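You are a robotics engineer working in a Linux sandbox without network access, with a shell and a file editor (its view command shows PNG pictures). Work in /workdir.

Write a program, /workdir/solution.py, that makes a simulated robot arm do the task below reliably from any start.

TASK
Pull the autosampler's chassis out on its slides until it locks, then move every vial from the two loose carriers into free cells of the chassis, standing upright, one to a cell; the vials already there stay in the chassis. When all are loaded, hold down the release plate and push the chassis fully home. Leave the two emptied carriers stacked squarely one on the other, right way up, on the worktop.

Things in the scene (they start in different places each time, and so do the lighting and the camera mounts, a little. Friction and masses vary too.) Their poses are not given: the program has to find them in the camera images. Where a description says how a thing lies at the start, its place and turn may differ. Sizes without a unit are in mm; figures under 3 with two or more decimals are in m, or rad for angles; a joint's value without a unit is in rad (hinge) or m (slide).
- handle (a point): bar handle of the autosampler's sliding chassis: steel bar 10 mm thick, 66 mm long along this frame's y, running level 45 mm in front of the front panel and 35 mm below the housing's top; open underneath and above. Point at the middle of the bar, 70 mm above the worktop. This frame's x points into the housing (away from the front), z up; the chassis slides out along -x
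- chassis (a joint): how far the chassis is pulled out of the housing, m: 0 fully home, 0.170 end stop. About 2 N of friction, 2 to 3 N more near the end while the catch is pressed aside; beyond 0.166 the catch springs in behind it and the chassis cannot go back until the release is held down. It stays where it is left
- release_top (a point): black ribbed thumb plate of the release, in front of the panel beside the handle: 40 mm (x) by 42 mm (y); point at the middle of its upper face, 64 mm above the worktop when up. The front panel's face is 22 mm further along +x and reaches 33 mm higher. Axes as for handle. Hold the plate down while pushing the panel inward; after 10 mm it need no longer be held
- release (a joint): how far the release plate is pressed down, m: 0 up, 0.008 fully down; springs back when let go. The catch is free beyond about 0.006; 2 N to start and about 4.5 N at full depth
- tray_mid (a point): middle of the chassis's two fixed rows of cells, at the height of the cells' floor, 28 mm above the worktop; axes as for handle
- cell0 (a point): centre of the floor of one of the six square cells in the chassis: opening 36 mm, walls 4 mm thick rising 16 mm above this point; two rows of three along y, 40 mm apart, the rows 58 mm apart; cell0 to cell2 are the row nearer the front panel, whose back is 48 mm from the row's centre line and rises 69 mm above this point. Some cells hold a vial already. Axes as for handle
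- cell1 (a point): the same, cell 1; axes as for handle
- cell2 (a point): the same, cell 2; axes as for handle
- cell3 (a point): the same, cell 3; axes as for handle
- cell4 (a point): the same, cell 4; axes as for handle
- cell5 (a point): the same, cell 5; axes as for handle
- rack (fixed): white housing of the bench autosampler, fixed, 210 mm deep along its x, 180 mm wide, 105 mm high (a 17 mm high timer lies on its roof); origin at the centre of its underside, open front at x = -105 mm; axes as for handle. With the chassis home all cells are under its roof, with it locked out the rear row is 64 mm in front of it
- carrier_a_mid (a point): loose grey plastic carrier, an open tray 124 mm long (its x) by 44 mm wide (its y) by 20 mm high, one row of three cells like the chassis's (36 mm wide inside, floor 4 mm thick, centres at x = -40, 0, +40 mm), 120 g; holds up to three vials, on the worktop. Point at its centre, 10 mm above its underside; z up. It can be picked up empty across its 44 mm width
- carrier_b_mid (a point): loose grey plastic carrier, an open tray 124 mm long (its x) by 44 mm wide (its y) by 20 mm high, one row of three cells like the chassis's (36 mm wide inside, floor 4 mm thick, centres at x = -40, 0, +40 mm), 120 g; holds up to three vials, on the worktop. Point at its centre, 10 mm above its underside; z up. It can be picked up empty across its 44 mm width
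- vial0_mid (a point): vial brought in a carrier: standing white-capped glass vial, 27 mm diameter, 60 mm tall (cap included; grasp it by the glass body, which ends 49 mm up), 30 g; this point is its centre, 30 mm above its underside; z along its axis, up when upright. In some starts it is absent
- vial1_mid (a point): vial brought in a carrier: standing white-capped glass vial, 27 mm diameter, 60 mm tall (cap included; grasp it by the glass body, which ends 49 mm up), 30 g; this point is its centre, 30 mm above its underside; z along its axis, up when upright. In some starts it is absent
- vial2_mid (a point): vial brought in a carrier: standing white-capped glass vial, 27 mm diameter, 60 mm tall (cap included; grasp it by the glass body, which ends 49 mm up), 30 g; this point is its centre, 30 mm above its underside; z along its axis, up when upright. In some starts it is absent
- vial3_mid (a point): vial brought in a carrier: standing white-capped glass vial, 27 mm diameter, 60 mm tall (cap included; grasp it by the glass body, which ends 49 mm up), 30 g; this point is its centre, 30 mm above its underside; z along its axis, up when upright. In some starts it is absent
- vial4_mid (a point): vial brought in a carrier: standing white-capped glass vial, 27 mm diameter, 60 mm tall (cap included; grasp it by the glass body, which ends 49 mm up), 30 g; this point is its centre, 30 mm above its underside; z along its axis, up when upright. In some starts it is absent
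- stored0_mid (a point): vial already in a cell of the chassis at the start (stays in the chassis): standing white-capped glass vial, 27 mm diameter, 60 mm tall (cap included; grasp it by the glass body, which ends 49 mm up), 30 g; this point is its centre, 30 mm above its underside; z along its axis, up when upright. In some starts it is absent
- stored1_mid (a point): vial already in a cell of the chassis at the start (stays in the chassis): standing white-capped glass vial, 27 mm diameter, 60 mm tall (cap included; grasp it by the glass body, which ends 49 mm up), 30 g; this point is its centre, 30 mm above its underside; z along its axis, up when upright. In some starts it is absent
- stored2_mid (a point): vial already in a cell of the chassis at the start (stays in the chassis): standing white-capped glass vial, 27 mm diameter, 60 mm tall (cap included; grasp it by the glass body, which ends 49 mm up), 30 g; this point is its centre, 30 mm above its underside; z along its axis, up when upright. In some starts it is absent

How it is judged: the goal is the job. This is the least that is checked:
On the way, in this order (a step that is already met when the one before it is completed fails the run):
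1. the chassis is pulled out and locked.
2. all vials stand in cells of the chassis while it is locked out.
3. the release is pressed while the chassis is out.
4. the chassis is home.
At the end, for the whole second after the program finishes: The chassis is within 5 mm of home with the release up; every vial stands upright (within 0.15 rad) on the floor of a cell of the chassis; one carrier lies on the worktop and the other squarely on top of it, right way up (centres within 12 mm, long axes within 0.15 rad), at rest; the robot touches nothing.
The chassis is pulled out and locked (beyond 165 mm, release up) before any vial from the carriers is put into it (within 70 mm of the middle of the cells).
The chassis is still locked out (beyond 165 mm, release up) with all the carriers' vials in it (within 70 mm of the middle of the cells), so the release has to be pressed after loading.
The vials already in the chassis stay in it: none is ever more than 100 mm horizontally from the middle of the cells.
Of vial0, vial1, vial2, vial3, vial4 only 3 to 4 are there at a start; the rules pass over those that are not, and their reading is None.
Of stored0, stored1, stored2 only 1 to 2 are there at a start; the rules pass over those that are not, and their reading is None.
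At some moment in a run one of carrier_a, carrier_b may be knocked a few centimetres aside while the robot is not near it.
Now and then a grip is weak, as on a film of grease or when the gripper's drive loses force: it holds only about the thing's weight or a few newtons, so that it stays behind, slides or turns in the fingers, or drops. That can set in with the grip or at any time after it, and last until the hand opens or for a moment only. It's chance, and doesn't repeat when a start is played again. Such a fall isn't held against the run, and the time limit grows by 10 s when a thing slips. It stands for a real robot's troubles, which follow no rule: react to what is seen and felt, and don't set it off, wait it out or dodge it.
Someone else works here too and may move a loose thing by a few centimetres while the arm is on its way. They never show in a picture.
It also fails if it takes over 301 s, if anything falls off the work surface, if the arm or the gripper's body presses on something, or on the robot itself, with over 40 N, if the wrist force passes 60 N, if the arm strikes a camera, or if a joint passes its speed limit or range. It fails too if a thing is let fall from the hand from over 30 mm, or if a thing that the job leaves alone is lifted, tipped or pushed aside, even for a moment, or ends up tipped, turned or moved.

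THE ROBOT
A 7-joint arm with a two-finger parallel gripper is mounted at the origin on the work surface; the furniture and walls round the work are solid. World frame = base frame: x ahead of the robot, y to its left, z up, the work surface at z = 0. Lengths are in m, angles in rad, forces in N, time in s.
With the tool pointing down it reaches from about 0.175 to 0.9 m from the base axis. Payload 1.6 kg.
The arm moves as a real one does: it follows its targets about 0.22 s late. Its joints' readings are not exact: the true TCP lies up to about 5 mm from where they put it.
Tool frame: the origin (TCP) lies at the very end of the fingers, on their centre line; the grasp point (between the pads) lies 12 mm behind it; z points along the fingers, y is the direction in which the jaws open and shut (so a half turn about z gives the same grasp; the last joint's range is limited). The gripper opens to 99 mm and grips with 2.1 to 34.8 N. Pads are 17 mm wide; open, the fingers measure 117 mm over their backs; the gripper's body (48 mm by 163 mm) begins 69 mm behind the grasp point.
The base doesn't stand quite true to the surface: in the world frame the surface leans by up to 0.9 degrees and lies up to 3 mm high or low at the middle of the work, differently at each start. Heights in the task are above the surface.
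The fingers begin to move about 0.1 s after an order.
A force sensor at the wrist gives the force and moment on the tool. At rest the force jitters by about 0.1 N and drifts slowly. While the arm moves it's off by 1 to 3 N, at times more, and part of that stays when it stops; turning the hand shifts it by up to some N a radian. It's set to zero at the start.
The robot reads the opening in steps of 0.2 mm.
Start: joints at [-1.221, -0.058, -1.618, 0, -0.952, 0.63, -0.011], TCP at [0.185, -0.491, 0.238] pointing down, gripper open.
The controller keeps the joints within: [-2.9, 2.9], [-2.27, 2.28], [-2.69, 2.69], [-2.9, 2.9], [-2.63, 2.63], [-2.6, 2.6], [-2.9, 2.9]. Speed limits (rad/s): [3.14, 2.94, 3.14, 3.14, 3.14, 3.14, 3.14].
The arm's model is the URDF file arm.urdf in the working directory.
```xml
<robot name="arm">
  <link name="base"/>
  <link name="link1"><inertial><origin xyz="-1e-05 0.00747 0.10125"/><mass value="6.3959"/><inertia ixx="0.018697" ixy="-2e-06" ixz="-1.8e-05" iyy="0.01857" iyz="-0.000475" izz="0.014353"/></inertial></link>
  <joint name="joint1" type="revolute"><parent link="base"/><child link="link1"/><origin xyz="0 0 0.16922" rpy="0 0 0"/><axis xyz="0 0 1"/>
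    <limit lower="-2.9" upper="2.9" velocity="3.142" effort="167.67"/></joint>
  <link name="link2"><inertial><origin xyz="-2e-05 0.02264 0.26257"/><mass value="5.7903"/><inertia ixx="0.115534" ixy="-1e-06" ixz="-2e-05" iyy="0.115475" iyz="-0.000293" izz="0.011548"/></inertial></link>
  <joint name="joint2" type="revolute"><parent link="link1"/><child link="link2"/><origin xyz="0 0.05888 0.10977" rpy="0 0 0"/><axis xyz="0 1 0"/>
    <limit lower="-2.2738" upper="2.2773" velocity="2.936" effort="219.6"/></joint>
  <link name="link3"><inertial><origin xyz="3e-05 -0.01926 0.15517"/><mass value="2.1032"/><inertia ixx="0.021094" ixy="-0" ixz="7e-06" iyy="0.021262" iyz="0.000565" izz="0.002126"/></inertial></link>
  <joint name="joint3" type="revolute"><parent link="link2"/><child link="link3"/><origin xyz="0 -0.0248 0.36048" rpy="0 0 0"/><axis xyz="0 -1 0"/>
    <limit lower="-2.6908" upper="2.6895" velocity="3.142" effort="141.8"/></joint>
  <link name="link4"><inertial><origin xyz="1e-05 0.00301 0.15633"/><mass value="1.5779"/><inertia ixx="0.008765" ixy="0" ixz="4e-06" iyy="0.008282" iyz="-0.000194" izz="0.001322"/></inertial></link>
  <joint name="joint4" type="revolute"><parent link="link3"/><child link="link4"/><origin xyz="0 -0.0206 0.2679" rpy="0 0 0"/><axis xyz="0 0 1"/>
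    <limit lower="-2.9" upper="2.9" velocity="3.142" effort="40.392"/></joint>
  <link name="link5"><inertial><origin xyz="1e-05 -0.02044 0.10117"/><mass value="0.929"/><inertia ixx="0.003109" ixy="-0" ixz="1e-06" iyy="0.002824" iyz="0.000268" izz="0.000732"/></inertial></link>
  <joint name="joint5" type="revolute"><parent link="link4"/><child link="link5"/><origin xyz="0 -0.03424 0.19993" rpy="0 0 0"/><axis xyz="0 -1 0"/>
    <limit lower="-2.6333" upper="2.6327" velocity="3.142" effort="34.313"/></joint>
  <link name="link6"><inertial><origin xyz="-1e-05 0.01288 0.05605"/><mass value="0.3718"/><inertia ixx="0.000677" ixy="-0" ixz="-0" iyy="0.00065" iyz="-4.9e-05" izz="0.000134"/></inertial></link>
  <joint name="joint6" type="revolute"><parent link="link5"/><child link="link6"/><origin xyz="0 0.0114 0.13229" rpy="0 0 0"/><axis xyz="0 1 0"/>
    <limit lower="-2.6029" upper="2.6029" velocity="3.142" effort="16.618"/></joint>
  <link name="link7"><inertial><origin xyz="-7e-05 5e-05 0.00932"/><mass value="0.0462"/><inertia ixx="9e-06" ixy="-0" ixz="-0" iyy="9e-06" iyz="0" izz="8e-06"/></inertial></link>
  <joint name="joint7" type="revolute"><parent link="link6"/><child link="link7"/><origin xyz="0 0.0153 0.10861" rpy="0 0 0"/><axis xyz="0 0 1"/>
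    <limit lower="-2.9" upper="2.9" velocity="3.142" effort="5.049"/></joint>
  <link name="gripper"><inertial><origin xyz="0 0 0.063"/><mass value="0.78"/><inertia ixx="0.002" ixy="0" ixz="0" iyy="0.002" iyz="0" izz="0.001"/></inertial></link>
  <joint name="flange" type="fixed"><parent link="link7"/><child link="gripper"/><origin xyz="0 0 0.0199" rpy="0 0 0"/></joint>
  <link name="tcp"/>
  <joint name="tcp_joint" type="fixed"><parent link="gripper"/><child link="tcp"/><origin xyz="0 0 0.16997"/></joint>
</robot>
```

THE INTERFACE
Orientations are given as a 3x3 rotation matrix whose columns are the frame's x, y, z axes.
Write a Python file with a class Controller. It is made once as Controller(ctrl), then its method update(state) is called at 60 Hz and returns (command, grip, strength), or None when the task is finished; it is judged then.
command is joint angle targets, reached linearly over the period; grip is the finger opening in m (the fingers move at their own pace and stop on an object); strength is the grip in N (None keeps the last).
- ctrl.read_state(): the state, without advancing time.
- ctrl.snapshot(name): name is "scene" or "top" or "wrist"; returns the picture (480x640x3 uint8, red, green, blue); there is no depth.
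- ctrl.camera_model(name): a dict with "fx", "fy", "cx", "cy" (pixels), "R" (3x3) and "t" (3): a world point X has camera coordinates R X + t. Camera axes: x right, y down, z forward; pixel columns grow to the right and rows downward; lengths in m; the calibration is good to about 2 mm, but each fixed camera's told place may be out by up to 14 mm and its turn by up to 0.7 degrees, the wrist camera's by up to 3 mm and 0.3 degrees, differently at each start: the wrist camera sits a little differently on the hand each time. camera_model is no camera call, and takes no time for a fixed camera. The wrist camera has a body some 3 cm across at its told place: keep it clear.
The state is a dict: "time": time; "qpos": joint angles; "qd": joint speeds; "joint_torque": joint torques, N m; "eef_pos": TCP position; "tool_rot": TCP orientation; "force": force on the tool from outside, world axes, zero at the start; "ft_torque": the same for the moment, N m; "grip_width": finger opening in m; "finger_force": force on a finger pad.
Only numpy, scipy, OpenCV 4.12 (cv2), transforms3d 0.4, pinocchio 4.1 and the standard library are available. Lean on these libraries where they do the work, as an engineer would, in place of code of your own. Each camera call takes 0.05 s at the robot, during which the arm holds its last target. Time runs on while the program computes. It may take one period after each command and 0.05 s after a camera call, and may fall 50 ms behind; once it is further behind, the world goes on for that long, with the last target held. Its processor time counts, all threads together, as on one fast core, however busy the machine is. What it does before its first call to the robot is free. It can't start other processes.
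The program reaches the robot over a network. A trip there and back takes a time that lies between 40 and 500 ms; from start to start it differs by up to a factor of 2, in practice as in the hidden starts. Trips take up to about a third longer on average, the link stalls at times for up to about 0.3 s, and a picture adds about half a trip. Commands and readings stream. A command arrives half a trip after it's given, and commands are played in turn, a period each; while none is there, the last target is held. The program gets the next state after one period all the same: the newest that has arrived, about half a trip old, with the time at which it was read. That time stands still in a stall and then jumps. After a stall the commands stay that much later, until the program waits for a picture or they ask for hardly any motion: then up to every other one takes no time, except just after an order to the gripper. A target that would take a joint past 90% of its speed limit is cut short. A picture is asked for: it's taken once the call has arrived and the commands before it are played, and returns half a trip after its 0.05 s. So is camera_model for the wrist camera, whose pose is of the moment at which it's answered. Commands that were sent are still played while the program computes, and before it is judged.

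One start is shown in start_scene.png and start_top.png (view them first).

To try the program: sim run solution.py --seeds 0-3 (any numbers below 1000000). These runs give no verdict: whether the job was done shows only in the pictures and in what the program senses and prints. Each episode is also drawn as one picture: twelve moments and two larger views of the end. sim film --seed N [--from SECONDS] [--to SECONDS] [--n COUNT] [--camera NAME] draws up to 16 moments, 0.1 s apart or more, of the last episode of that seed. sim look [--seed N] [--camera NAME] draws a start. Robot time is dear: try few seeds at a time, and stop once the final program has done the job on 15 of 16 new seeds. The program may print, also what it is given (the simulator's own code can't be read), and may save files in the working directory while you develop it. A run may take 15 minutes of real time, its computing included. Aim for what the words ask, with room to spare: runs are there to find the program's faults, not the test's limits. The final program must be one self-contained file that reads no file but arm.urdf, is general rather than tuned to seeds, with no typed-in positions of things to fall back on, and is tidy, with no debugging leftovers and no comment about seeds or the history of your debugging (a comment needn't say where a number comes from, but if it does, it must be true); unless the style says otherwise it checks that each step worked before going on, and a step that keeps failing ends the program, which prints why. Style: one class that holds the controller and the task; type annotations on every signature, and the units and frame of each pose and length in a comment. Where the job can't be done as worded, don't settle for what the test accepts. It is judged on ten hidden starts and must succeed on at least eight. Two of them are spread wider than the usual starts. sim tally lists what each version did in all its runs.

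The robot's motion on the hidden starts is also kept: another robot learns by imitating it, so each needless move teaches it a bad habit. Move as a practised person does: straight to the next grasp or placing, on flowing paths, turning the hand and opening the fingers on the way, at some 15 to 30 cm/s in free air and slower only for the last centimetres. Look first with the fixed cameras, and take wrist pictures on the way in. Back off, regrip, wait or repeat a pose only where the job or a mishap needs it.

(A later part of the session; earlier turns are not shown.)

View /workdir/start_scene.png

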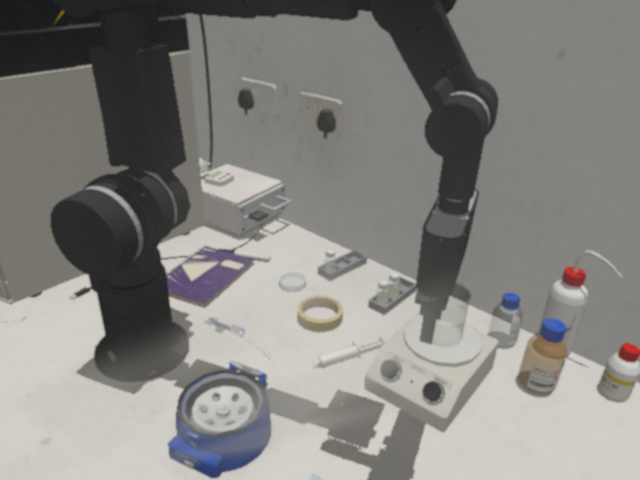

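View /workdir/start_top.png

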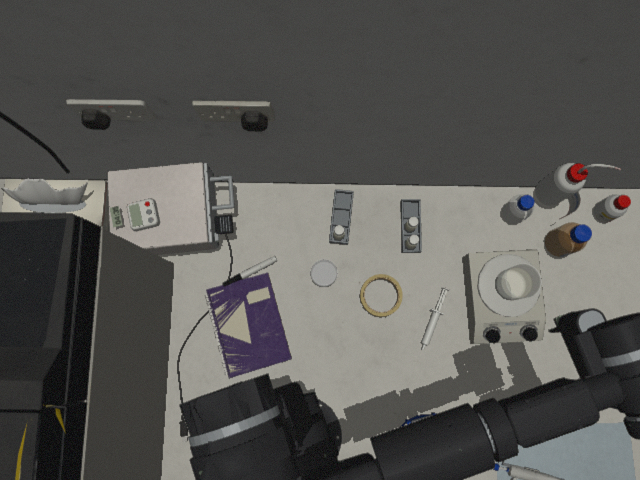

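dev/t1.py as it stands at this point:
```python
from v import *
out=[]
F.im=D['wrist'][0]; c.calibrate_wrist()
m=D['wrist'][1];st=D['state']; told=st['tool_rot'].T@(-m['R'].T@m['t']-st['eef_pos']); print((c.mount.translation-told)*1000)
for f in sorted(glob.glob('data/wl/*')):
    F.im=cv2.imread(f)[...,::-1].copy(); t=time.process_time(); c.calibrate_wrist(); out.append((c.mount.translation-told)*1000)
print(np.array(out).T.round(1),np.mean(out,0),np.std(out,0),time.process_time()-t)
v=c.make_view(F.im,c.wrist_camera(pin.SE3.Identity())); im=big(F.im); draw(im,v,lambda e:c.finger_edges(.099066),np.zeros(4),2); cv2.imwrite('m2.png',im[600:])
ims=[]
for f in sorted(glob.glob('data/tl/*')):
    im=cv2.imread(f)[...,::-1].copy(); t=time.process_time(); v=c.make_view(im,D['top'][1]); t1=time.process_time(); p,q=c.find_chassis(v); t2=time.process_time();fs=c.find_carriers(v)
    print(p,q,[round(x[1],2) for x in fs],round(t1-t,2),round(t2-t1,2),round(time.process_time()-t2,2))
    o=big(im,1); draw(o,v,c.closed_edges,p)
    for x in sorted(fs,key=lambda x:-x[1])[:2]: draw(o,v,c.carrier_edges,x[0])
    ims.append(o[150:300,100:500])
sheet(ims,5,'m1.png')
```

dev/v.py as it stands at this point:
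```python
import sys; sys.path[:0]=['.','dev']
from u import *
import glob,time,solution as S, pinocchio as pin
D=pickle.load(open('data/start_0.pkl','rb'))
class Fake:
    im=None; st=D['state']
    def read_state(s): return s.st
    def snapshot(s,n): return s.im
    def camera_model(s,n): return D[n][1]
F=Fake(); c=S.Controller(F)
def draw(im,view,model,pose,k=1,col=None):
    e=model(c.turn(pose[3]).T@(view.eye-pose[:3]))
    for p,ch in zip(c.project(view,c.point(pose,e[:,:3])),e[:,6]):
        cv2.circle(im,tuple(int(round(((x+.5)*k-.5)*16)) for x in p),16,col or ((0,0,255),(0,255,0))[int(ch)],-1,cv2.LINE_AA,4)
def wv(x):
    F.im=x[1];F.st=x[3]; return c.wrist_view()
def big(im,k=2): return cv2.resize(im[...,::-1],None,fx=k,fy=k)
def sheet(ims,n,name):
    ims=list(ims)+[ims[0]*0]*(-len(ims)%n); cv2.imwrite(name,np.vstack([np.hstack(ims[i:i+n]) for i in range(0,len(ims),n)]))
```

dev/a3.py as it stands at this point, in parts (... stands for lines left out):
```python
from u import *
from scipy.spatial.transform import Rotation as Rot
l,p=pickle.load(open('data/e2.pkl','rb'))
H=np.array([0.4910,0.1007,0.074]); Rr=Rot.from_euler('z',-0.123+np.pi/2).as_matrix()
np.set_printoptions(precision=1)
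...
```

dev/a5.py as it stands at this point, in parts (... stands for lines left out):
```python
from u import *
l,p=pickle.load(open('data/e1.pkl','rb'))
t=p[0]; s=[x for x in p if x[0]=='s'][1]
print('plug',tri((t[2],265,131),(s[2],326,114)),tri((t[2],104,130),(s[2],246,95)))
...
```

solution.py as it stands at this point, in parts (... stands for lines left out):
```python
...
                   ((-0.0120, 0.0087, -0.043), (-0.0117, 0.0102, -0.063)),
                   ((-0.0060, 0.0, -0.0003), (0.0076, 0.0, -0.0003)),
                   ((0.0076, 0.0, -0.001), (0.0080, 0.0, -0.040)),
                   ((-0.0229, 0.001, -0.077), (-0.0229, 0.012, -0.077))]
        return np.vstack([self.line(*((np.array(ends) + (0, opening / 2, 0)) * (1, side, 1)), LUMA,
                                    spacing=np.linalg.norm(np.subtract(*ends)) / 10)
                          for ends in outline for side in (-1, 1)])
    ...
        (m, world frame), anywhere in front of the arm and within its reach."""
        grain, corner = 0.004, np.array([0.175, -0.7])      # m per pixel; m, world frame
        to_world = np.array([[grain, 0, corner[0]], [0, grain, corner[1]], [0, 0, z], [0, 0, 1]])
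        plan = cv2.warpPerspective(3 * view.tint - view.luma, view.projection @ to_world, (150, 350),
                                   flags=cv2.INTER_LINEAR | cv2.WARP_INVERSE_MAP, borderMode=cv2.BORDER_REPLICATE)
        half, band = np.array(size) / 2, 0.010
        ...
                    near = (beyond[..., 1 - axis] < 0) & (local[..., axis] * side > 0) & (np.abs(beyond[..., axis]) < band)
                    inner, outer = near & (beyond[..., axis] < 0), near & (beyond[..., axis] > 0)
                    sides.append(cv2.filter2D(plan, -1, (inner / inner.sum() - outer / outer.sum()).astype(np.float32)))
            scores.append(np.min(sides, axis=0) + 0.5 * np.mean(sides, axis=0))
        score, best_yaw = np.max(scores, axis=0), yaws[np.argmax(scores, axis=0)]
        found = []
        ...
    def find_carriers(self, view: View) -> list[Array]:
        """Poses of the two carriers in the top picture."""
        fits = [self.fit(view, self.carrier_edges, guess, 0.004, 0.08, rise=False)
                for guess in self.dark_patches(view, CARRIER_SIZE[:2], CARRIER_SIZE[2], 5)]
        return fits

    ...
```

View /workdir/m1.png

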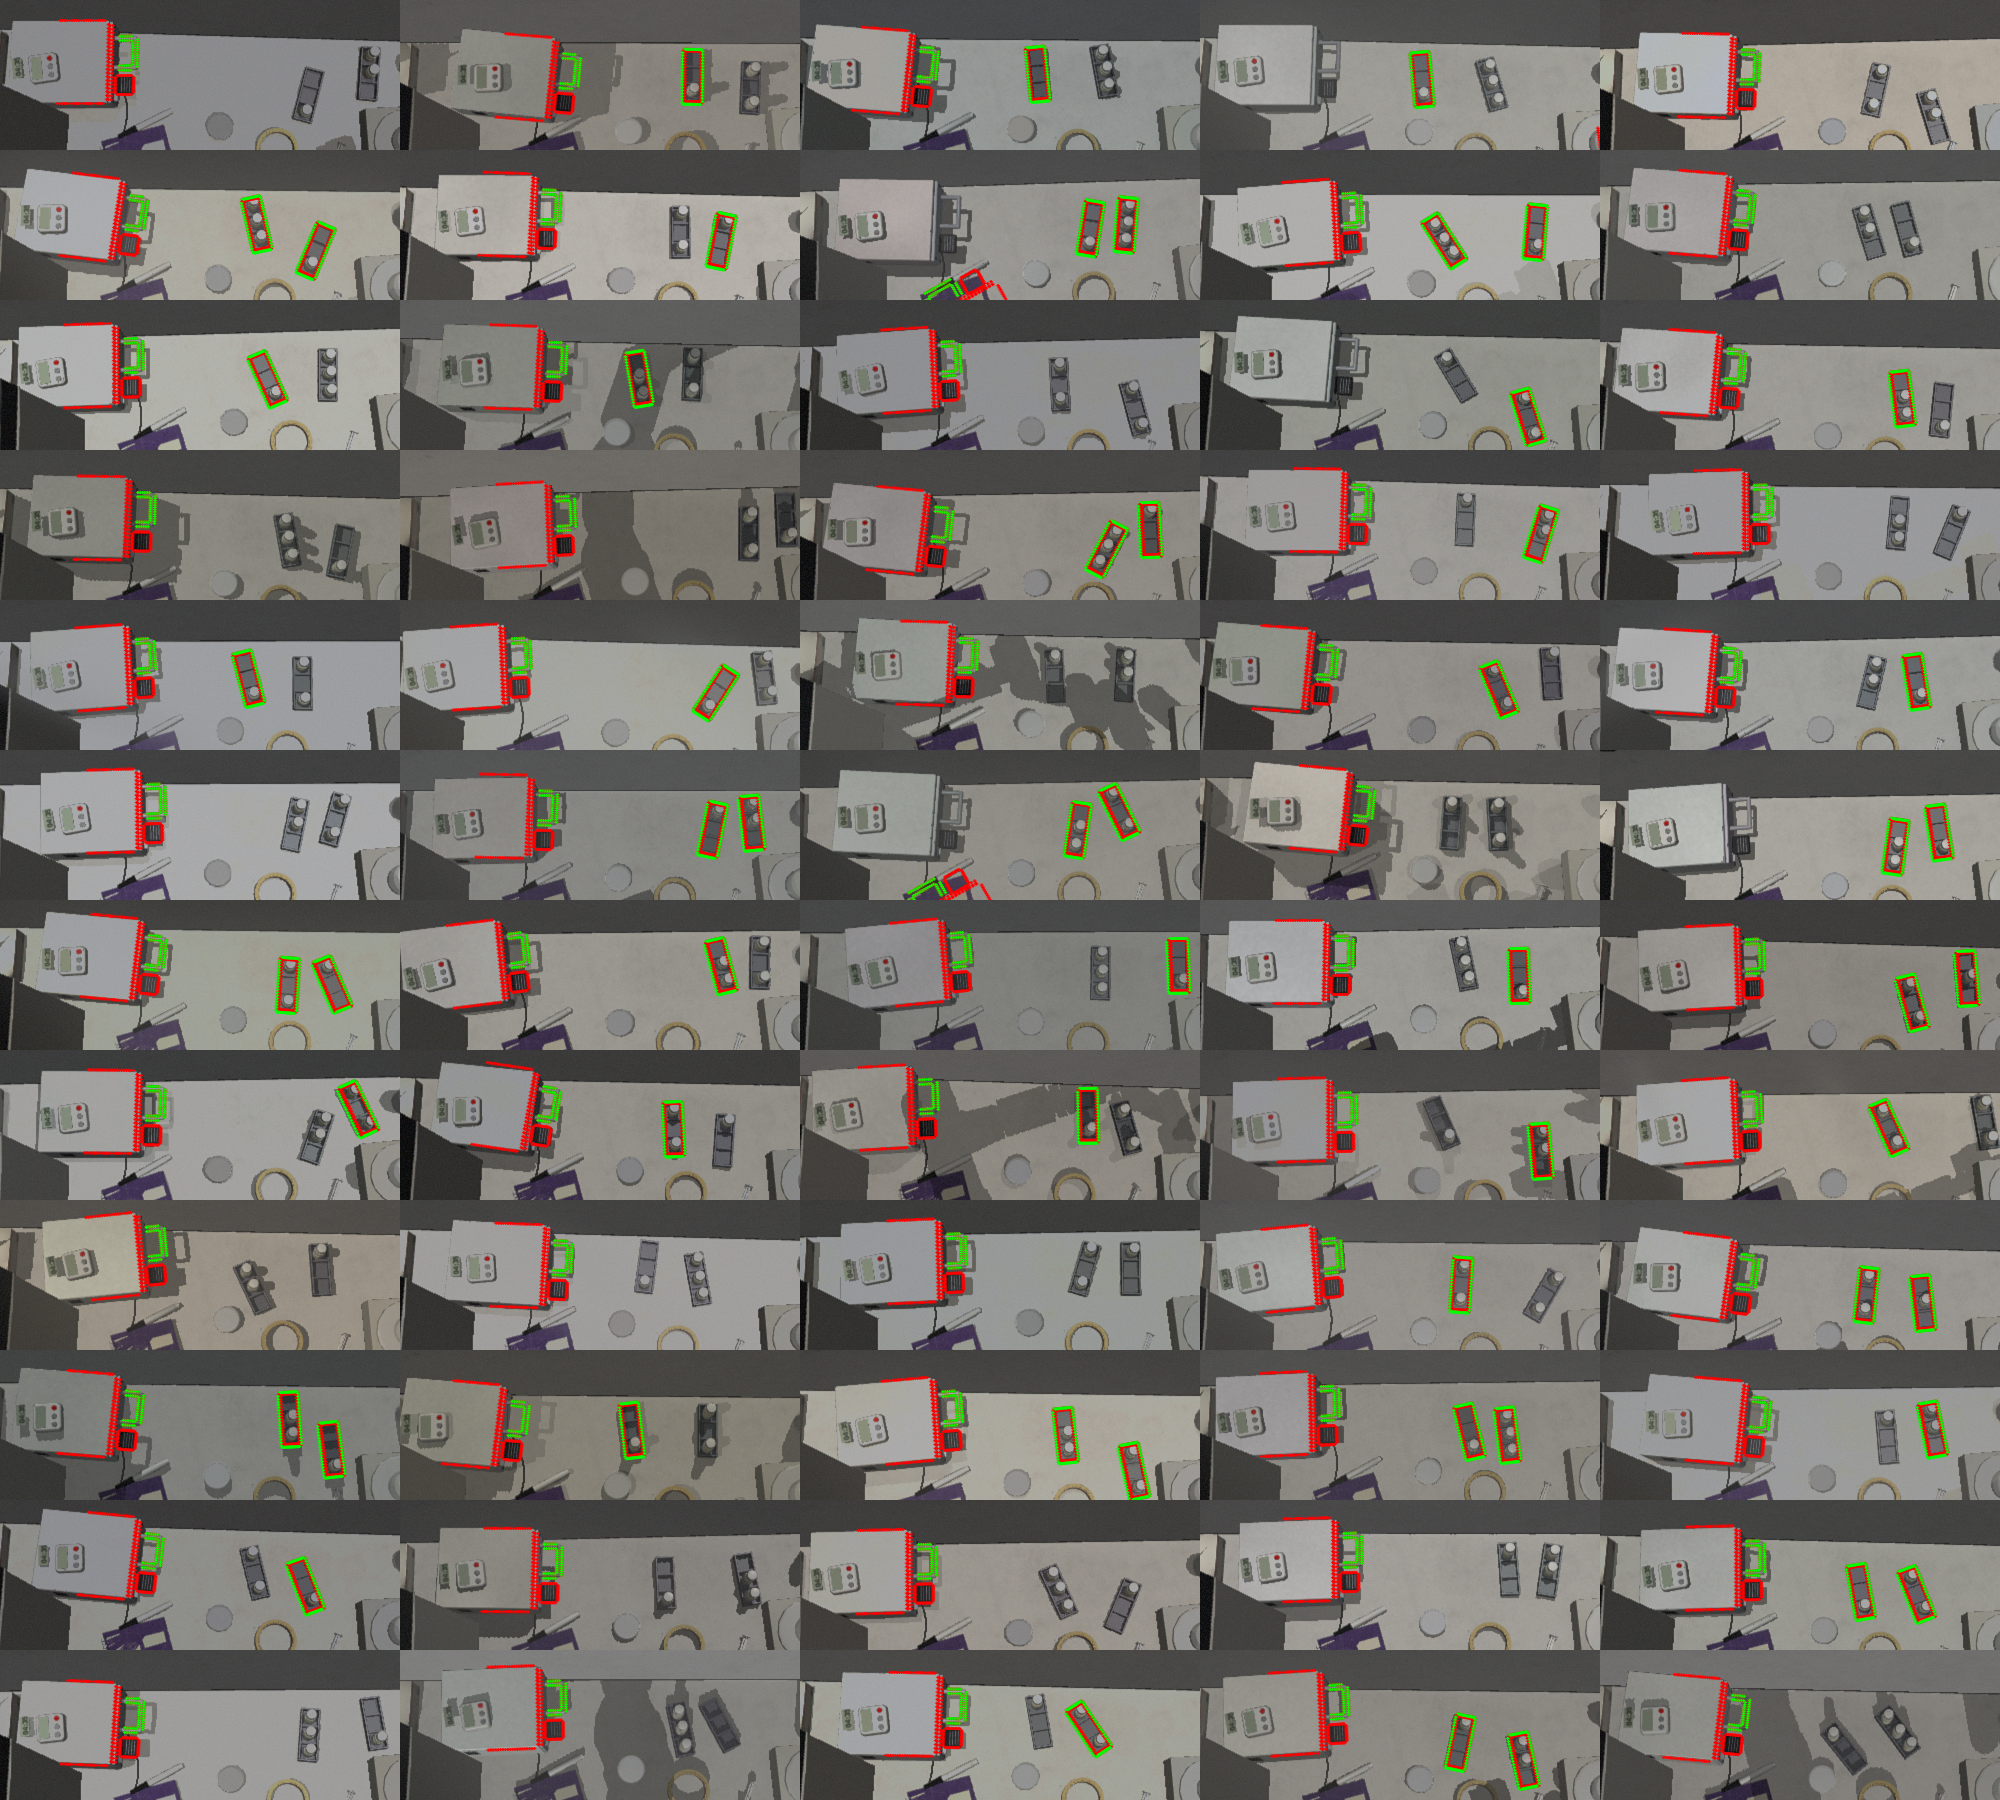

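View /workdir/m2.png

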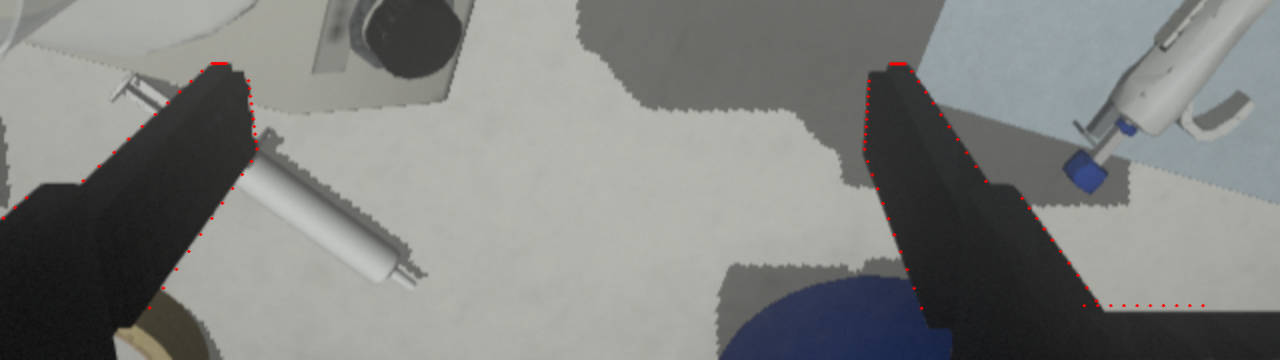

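```bash
cd /workdir; python - <<'E'
s=open('solution.py').read()
s=s.replace("plan = cv2.warpPerspective(3 * view.tint - view.luma,","shade = 3 * np.clip(view.tint - np.median(view.tint), -0.1, 0.12) - view.luma\n        plan = cv2.warpPerspective(shade,")
s=s.replace("np.min(sides, axis=0) + 0.5 * np.mean(sides, axis=0)","np.min(sides, axis=0)")
s=s.replace("CARRIER_SIZE[2], 5)]","CARRIER_SIZE[2], 10)]")
s=s.replace("(0, opening / 2, 0)","(0, opening / 2, -0.0015)").replace("(-0.0229, 0.001, -0.077), (-0.0229, 0.012, -0.077)","(-0.0225, 0.003, -0.077), (-0.0225, 0.014, -0.077)")
open('solution.py','w').write(s)
E
python dev/t1.py | cut -c1-170; cat > dev/t2.py <<'E'
from v import *
l,p=pickle.load(open('data/e2.pkl','rb'));l,p1=pickle.load(open('data/e1.pkl','rb'))
P={x[0]:x for x in p+p1}
F.im=D['wrist'][0]; F.im=P['w0'][1]; c.calibrate_wrist(); print(c.mount.translation)
ims=[]
H=np.array([.491,.1,0,1.448]); O=H.copy(); O[:3]=c.point(H,(-.17,0,0))
both=lambda e:np.vstack([c.tray_edges(e),c.front_edges(e)])
for k,m,g,sp,sw in [('h',c.closed_edges,H,.035,.08),('h2',c.closed_edges,H,.035,.08),('h0',c.closed_edges,H,.035,.08),('c1',c.tray_edges,O,.012,.02),('c2',c.tray_edges,O,.012,.02),('c3',c.tray_edges,O,.012,.02),('c1',c.front_edges,O,.012,.02),('c2',c.front_edges,O,.012,.02),('c3',c.front_edges,O,.012,.02),('a',c.carrier_edges,[.46,-.11,0,0.1],.06,.5),('b',c.carrier_edges,[.38,-.25,0,0.1],.06,.5),('c2',c.carrier_edges,[.46,-.11,0,0.1],.06,.5)]:
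    t=time.process_time(); v=wv(P[k]); t1=time.process_time(); pose,q=c.fit(v,m,np.array(g),sp,sw); print(k,m.__name__,pose,(pose-H)[:3]@c.turn(H[3])*1000,round(q,2),round(t1-t,3),round(time.process_time()-t1,3))
    im=P[k][1].copy(); im[v.hidden>0,2]+=60; im=big(im,1.5); draw(im,v,m,pose,1.5)
    cells=c.point(pose,S.CELLS) if m==c.tray_edges else c.point(pose,S.CARRIER_CELLS) if m==c.carrier_edges else []
    for x in cells:
        t=time.process_time();cp,q=c.fit(v,c.cap_edges,np.r_[x+(0,0,.06),0],.006,0,False); print('      cap',(cp[:3]-x)*1000,round(q,2),round(time.process_time()-t,3))
        if q>.5: draw(im,v,c.cap_edges,cp,1.5)
    if k in('h0','c1','a','b','c3'): ims.append(im)
sheet(ims[:3]+ims[4:],2,'m2.png')
E
python dev/t2.py
```

View /workdir/m2.png

```text
[-0.6 -1.8  1. ]
[[-1.8 -1.2  1.  -1.2 -1.2  0.6  0.8  0.4 -1.8  0.8 -1.4 -0.6  0.6  2.6 -1.   1.2  2.6  1.2  0.6 -2.8  0.6  2.  -0.8 -0.4 -1.4  0.6 -0.6 -0.6  2.2
  -1. ]
 [ 0.   0.6  0.   1.6 -0.6  3.   0.4  1.  -0.2  3.   0.2  0.8  2.   0.6  0.4  0.2 -1.4  0.4 -0.8  1.  -1.2  2.   0.6  0.   0.4  1.2 -0.8 -0.6  1.8
  -1. ]
 [ 0.6  1.  -2.2  0.   1.2  0.6  1.8 -0.2 -0.8  0.2  2.   0.8  0.8  0.6 -1.2 -2.2  0.2 -2.6 -0.2  1.4  0.   1.6 -1.6  1.2 -0.2  1.2  0.2 -0.6 -0.2
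  -0.8]] [-0.      0.4867  0.0867] [1.3653 1.1108 1.1772] 0.060968598999999735
[0.493  0.1674 0.     1.5542] [0.75, 0.27, 0.29, 0.26, 0.26, 0.31] [0.3, 0.7, 0.3, 0.24, 0.54, 0.34, 0.58, 0.3, 0.24, 0.31] 0.07 0.4 0.38
[0.4492 0.0754 0.     1.4696] [0.74, 0.33, 0.3, 0.22, 0.24, 0.2] [0.33, 0.68, 0.3, 0.22, 0.43, 0.36, 0.29, 0.35, 0.3, 0.66] 0.06 0.39 0.39
[0.4656 0.168  0.     1.471 ] [0.27, 0.27, 0.79, 0.22, 0.29, 0.34] [0.32, 0.66, 0.17, 0.26, 0.34, 0.62, 0.31, 0.3, 0.36, 0.31] 0.05 0.4 0.38
[ 0.1176 -0.535   0.     -1.1179] [0.26, 0.33, 0.31, 0.29, 0.28, 0.33] [0.7, 0.71, 0.34, 0.3, 0.24, 0.43, 0.36, 0.23, 0.36, 0.21] 0.05 0.39 0.38
[0.4604 0.1194 0.     1.5307] [0.26, 0.35, 0.76, 0.25, 0.25, 0.22] [0.23, 0.38, 0.71, 0.27, 0.69, 0.21, 0.3, 0.37, 0.24, 0.34] 0.05 0.4 0.38
[0.4676 0.1488 0.     1.4251] [0.3, 0.27, 0.26, 0.37, 0.72, 0.32] [0.68, 0.3, 0.62, 0.38, 0.26, 0.32, 0.22, 0.39, 0.19, 0.28] 0.05 0.39 0.38
[0.4826 0.1172 0.     1.5168] [0.27, 0.28, 0.74, 0.37, 0.29, 0.27] [0.63, 0.64, 0.3, 0.27, 0.24, 0.26, 0.25, 0.26, 0.21, 0.41] 0.06 0.41 0.41
[ 0.3054  0.1596  0.     -2.6416] [0.34, 0.24, 0.27, 0.29, 0.32, 0.37] [0.69, 0.67, 0.3, 0.41, 0.34, 0.37, 0.27, 0.33, 0.19, 0.2] 0.05 0.42 0.4
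[0.4774 0.1143 0.     1.6277] [0.27, 0.39, 0.24, 0.74, 0.35, 0.26] [0.66, 0.73, 0.4, 0.27, 0.31, 0.26, 0.38, 0.12, 0.3, 0.39] 0.05 0.42 0.41
[0.4798 0.1315 0.     1.4696] [0.28, 0.8, 0.37, 0.22, 0.27, 0.27] [0.36, 0.74, 0.31, 0.72, 0.38, 0.23, 0.31, 0.2, 0.39, 0.4] 0.05 0.42 0.41
[0.4881 0.1551 0.     1.5835] [0.26, 0.32, 0.26, 0.74, 0.31, 0.23] [0.73, 0.38, 0.68, 0.29, 0.29, 0.21, 0.39, 0.34, 0.27, 0.34] 0.05 0.41 0.41
[0.4768 0.1039 0.     1.5168] [0.31, 0.77, 0.32, 0.39, 0.26, 0.34] [0.72, 0.26, 0.33, 0.33, 0.66, 0.33, 0.37, 0.29, 0.3, 0.39] 0.06 0.44 0.41
[0.4808 0.1173 0.     1.614 ] [0.32, 0.72, 0.34, 0.27, 0.21, 0.23] [0.24, 0.32, 0.65, 0.71, 0.27, 0.25, 0.31, 0.38, 0.34, 0.4] 0.05 0.46 0.44
[0.489  0.1212 0.     1.4891] [0.28, 0.22, 0.25, 0.38, 0.23, 0.8] [0.19, 0.73, 0.31, 0.75, 0.34, 0.28, 0.38, 0.24, 0.23, 0.34] 0.06 0.45 0.44
[0.4618 0.1521 0.     1.4805] [0.28, 0.25, 0.8, 0.22, 0.25, 0.24] [0.72, 0.74, 0.29, 0.27, 0.28, 0.32, 0.29, 0.19, 0.33, 0.31] 0.06 0.44 0.43
[0.4776 0.1289 0.     1.5377] [0.74, 0.27, 0.26, 0.28, 0.39, 0.3] [0.66, 0.32, 0.46, 0.67, 0.45, 0.33, 0.33, 0.36, 0.33, 0.36] 0.05 0.45 0.44
[0.4696 0.0845 0.     1.6084] [0.75, 0.28, 0.22, 0.34, 0.28, 0.37] [0.27, 0.19, 0.7, 0.31, 0.37, 0.28, 0.64, 0.38, 0.31, 0.33] 0.06 0.44 0.43
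[0.4427 0.1365 0.     1.4584] [0.26, 0.28, 0.78, 0.21, 0.34, 0.25] [0.28, 0.25, 0.68, 0.7, 0.3, 0.28, 0.34, 0.33, 0.33, 0.36] 0.05 0.45 0.4
[0.4938 0.0944 0.     1.5375] [0.27, 0.77, 0.25, 0.31, 0.3, 0.35] [0.25, 0.69, 0.65, 0.36, 0.16, 0.28, 0.34, 0.13, 0.29, 0.37] 0.05 0.44 0.42
[0.4942 0.0913 0.     1.571 ] [0.29, 0.72, 0.39, 0.2, 0.21, 0.22] [0.3, 0.72, 0.15, 0.28, 0.64, 0.32, 0.36, 0.41, 0.4, 0.4] 0.06 0.42 0.42
[0.4876 0.1292 0.     1.6251] [0.28, 0.25, 0.26, 0.73, 0.33, 0.24] [0.29, 0.69, 0.22, 0.31, 0.63, 0.3, 0.22, 0.37, 0.35, 0.31] 0.05 0.42 0.39
[0.4894 0.1825 0.     1.6182] [0.31, 0.23, 0.72, 0.27, 0.25, 0.34] [0.7, 0.61, 0.32, 0.2, 0.33, 0.32, 0.37, 0.28, 0.24, 0.49] 0.05 0.41 0.4
[0.4859 0.0799 0.     1.5265] [0.3, 0.72, 0.35, 0.2, 0.28, 0.33] [0.14, 0.68, 0.33, 0.65, 0.24, 0.27, 0.29, 0.28, 0.32, 0.31] 0.05 0.42 0.4
[0.4708 0.169  0.     1.4821] [0.28, 0.77, 0.28, 0.26, 0.38, 0.31] [0.69, 0.3, 0.63, 0.28, 0.26, 0.36, 0.5, 0.28, 0.35, 0.25] 0.06 0.42 0.4
[0.4644 0.1616 0.     1.4905] [0.28, 0.35, 0.26, 0.74, 0.24, 0.36] [0.67, 0.33, 0.71, 0.24, 0.3, 0.37, 0.26, 0.34, 0.31, 0.47] 0.05 0.42 0.4
[0.4967 0.1062 0.     1.5791] [0.28, 0.35, 0.74, 0.27, 0.25, 0.32] [0.28, 0.36, 0.23, 0.67, 0.64, 0.24, 0.21, 0.47, 0.26, 0.27] 0.05 0.4 0.39
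[0.4807 0.1245 0.     1.5291] [0.25, 0.26, 0.71, 0.3, 0.27, 0.34] [0.63, 0.66, 0.34, 0.25, 0.34, 0.25, 0.29, 0.37, 0.22, 0.27] 0.05 0.4 0.4
[0.4815 0.1122 0.     1.4986] [0.28, 0.27, 0.24, 0.28, 0.78, 0.36] [0.72, 0.72, 0.41, 0.32, 0.28, 0.41, 0.25, 0.27, 0.43, 0.22] 0.05 0.41 0.39
[0.4883 0.0881 0.     1.4612] [0.74, 0.28, 0.28, 0.43, 0.23, 0.31] [0.29, 0.68, 0.69, 0.31, 0.33, 0.38, 0.34, 0.32, 0.37, 0.49] 0.05 0.41 0.39
[ 0.123  -0.5764  0.     -1.0972] [0.27, 0.26, 0.34, 0.36, 0.23, 0.3] [0.68, 0.71, 0.33, 0.38, 0.38, 0.23, 0.28, 0.4, 0.27, 0.36] 0.05 0.41 0.39
[0.4906 0.107  0.     1.4556] [0.28, 0.25, 0.74, 0.34, 0.32, 0.29] [0.73, 0.22, 0.71, 0.27, 0.35, 0.32, 0.26, 0.28, 0.36, 0.24] 0.05 0.4 0.38
[0.5025 0.1882 0.     1.6793] [0.27, 0.82, 0.34, 0.27, 0.34, 0.27] [0.68, 0.42, 0.3, 0.71, 0.28, 0.3, 0.34, 0.36, 0.21, 0.23] 0.05 0.41 0.39
[0.5006 0.0959 0.     1.6389] [0.27, 0.76, 0.28, 0.28, 0.33, 0.23] [0.72, 0.23, 0.66, 0.28, 0.33, 0.32, 0.38, 0.27, 0.41, 0.23] 0.05 0.41 0.4
[0.4925 0.1324 0.     1.5542] [0.81, 0.23, 0.35, 0.31, 0.24, 0.26] [0.72, 0.67, 0.41, 0.22, 0.31, 0.35, 0.4, 0.27, 0.26, 0.47] 0.05 0.42 0.4
[0.4856 0.1084 0.     1.6   ] [0.29, 0.79, 0.34, 0.32, 0.4, 0.23] [0.69, 0.68, 0.31, 0.31, 0.32, 0.26, 0.5, 0.18, 0.39, 0.36] 0.05 0.41 0.39
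[0.4909 0.1072 0.     1.5377] [0.29, 0.34, 0.8, 0.23, 0.37, 0.29] [0.66, 0.39, 0.66, 0.27, 0.23, 0.4, 0.33, 0.21, 0.29, 0.34] 0.05 0.4 0.38
[0.4877 0.1198 0.     1.4361] [0.28, 0.37, 0.7, 0.29, 0.35, 0.31] [0.25, 0.68, 0.36, 0.65, 0.32, 0.15, 0.36, 0.39, 0.2, 0.27] 0.06 0.41 0.4
[0.5089 0.1666 0.     1.6112] [0.79, 0.29, 0.34, 0.3, 0.43, 0.33] [0.36, 0.67, 0.68, 0.34, 0.33, 0.27, 0.37, 0.23, 0.39, 0.3] 0.05 0.41 0.38
[0.4775 0.1253 0.     1.5751] [0.33, 0.34, 0.78, 0.25, 0.28, 0.31] [0.25, 0.66, 0.32, 0.72, 0.19, 0.31, 0.34, 0.41, 0.5, 0.37] 0.05 0.4 0.38
[0.4804 0.1149 0.     1.6196] [0.23, 0.29, 0.79, 0.26, 0.28, 0.35] [0.73, 0.34, 0.67, 0.38, 0.25, 0.39, 0.4, 0.4, 0.3, 0.23] 0.05 0.4 0.38
[0.5161 0.1055 0.     1.6626] [0.27, 0.33, 0.25, 0.72, 0.34, 0.25] [0.24, 0.64, 0.28, 0.7, 0.16, 0.26, 0.37, 0.37, 0.21, 0.25] 0.05 0.4 0.39
[0.4801 0.0921 0.     1.5168] [0.28, 0.29, 0.66, 0.27, 0.26, 0.25] [0.32, 0.69, 0.25, 0.62, 0.33, 0.38, 0.23, 0.23, 0.4, 0.35] 0.05 0.4 0.38
[0.4977 0.1049 0.     1.5945] [0.29, 0.32, 0.71, 0.23, 0.26, 0.26] [0.31, 0.7, 0.42, 0.28, 0.64, 0.34, 0.3, 0.35, 0.35, 0.39] 0.05 0.39 0.37
[0.489  0.1576 0.     1.6528] [0.28, 0.24, 0.31, 0.26, 0.71, 0.35] [0.71, 0.22, 0.35, 0.68, 0.21, 0.32, 0.3, 0.43, 0.38, 0.14] 0.05 0.4 0.37
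[0.4474 0.1242 0.     1.4333] [0.29, 0.34, 0.26, 0.81, 0.21, 0.31] [0.69, 0.37, 0.72, 0.27, 0.37, 0.34, 0.35, 0.27, 0.26, 0.38] 0.05 0.39 0.38
[0.4794 0.1567 0.     1.4668] [0.26, 0.81, 0.36, 0.27, 0.42, 0.26] [0.69, 0.69, 0.28, 0.18, 0.37, 0.35, 0.37, 0.23, 0.29, 0.24] 0.05 0.4 0.38
[0.4567 0.1882 0.     1.4598] [0.76, 0.3, 0.34, 0.25, 0.38, 0.25] [0.7, 0.65, 0.37, 0.33, 0.38, 0.36, 0.39, 0.3, 0.32, 0.35] 0.05 0.4 0.38
[0.4818 0.1144 0.     1.6389] [0.28, 0.28, 0.76, 0.25, 0.32, 0.24] [0.71, 0.7, 0.37, 0.23, 0.29, 0.25, 0.39, 0.38, 0.17, 0.29] 0.05 0.39 0.39
[0.4933 0.1636 0.     1.5959] [0.28, 0.27, 0.76, 0.34, 0.31, 0.23] [0.69, 0.67, 0.36, 0.3, 0.35, 0.24, 0.33, 0.28, 0.4, 0.25] 0.05 0.4 0.38
[0.4639 0.0969 0.     1.4682] [0.28, 0.73, 0.25, 0.36, 0.26, 0.35] [0.24, 0.7, 0.66, 0.36, 0.29, 0.35, 0.38, 0.32, 0.38, 0.3] 0.05 0.39 0.37
[0.4946 0.1137 0.     1.453 ] [0.28, 0.76, 0.38, 0.23, 0.27, 0.31] [0.7, 0.38, 0.67, 0.36, 0.17, 0.25, 0.31, 0.21, 0.21, 0.48] 0.05 0.39 0.37
[0.474  0.114  0.     1.5475] [0.35, 0.3, 0.73, 0.32, 0.34, 0.39] [0.25, 0.3, 0.68, 0.27, 0.55, 0.43, 0.44, 0.4, 0.48, 0.57] 0.04 0.39 0.38
[0.4748 0.1697 0.     1.5779] [0.26, 0.27, 0.35, 0.81, 0.25, 0.39] [0.3, 0.29, 0.74, 0.75, 0.17, 0.22, 0.28, 0.26, 0.39, 0.33] 0.05 0.41 0.38
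[0.499  0.1141 0.     1.5749] [0.29, 0.37, 0.79, 0.24, 0.31, 0.3] [0.33, 0.7, 0.28, 0.31, 0.65, 0.14, 0.35, 0.22, 0.41, 0.23] 0.05 0.4 0.38
[0.4811 0.1078 0.     1.5751] [0.27, 0.35, 0.77, 0.3, 0.3, 0.35] [0.71, 0.72, 0.36, 0.25, 0.34, 0.28, 0.38, 0.4, 0.46, 0.32] 0.05 0.4 0.38
[0.4642 0.154  0.     1.5126] [0.29, 0.25, 0.78, 0.33, 0.24, 0.23] [0.34, 0.18, 0.69, 0.67, 0.34, 0.27, 0.37, 0.31, 0.31, 0.39] 0.05 0.41 0.38
[0.5042 0.1047 0.     1.5847] [0.27, 0.26, 0.33, 0.76, 0.26, 0.31] [0.75, 0.23, 0.22, 0.35, 0.33, 0.28, 0.32, 0.28, 0.41, 0.69] 0.05 0.39 0.38
[0.4848 0.1048 0.     1.5335] [0.27, 0.77, 0.28, 0.24, 0.29, 0.35] [0.3, 0.75, 0.69, 0.37, 0.28, 0.23, 0.34, 0.36, 0.21, 0.41] 0.05 0.4 0.39
[0.4966 0.1435 0.     1.6168] [0.28, 0.78, 0.24, 0.3, 0.26, 0.27] [0.7, 0.68, 0.29, 0.29, 0.31, 0.27, 0.39, 0.2, 0.37, 0.34] 0.05 0.42 0.4
[0.4692 0.1434 0.     1.4584] [0.76, 0.28, 0.19, 0.25, 0.38, 0.29] [0.24, 0.76, 0.72, 0.29, 0.38, 0.16, 0.29, 0.4, 0.34, 0.28] 0.05 0.41 0.4
[-0.0799 -0.0129 -0.1487]
h closed_edges [0.4923 0.1015 0.0056 1.4536] [ 1.6686 -1.0753  5.625 ] 0.58 0.046 0.021
h2 closed_edges [0.4923 0.1014 0.0056 1.4536] [ 1.5491 -1.1592  5.625 ] 0.64 0.039 0.02
h0 closed_edges [0.492  0.1012 0.0056 1.448 ] [ 1.2651 -0.8055  5.625 ] 0.58 0.038 0.021
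c1 tray_edges [ 0.4729 -0.0651  0.0044  1.4511] [-166.1191   -2.219     4.375 ] 0.72 0.04 0.024
      cap [-0.25  -0.625 60.   ] 0.86 0.002
      cap [-4.    -5.375 60.   ] 0.27 0.001
      cap [-9.75 -9.25 60.  ] 0.2 0.001
      cap [-3.   -1.75 60.  ] 0.24 0.002
      cap [-0.75  -1.875 60.   ] 0.88 0.002
      cap [ 1.625 -4.5   60.   ] 0.25 0.001
c2 tray_edges [ 0.4731 -0.0654  0.005   1.4511] [-166.3035   -2.4687    5.    ] 0.8 0.041 0.024
      cap [-0.125 -0.375 60.   ] 0.8 0.002
      cap [ 0.75   2.625 60.   ] 0.26 0.001
      cap [-1.125  2.625 60.   ] 0.3 0.001
      cap [-1.875 -2.625 60.   ] 0.25 0.002
      cap [-0.75  -1.875 60.   ] 0.87 0.001
      cap [-3.375 -5.25  60.   ] 0.29 0.001
c3 tray_edges [ 0.4725 -0.0658  0.0044  1.4511] [-166.7964   -1.9515    4.375 ] 0.62 0.042 0.024
      cap [ 0.375  0.    60.   ] 0.76 0.002
      cap [ 2.875  4.125 60.   ] 0.24 0.002
      cap [-7.875  6.125 60.   ] 0.27 0.002
      cap [-6.    -4.875 60.   ] 0.23 0.002
      cap [-0.125 -1.5   60.   ] 0.73 0.002
      cap [-9.75 -9.75 60.  ] 0.2 0.002
c1 front_edges [ 0.4726 -0.0672  0.0044  1.455 ] [-168.2074   -2.2186    4.375 ] 0.61 0.042 0.012
c2 front_edges [ 0.4722 -0.0676  0.005   1.4445] [-168.5878   -1.9026    5.    ] 0.67 0.041 0.012
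c3 front_edges [ 0.472  -0.0679  0.0038  1.4339] [-168.9987   -1.7037    3.75  ] 0.56 0.04 0.012
a carrier_edges [ 0.4639 -0.1254  0.0031  0.0416] [-227.026    -0.7238    3.125 ] 0.82 0.041 0.123
      cap [-1.125  1.375 60.   ] 0.84 0.002
      cap [-0.625 -1.5   60.   ] 0.26 0.002
      cap [-3.75   5.375 60.   ] 0.21 0.002
b carrier_edges [ 0.3857 -0.2586  0.0012  0.3428] [-368.7969   60.6049    1.25  ] 0.8 0.041 0.1
      cap [-2.    0.25 60.  ] 0.78 0.002
      cap [ 0.375 -0.375 60.   ] 0.81 0.002
      cap [-6.   -0.25 60.  ] 0.28 0.002
c2 carrier_edges [ 0.4631 -0.1237  0.0013  0.0416] [-225.4181    0.2547    1.25  ] 0.75 0.047 0.128
      cap [-0.875  1.875 60.   ] 0.81 0.002
      cap [ 3.375  0.    60.   ] 0.14 0.001
      cap [-2.75  -0.375 60.   ] 0.15 0.001
```

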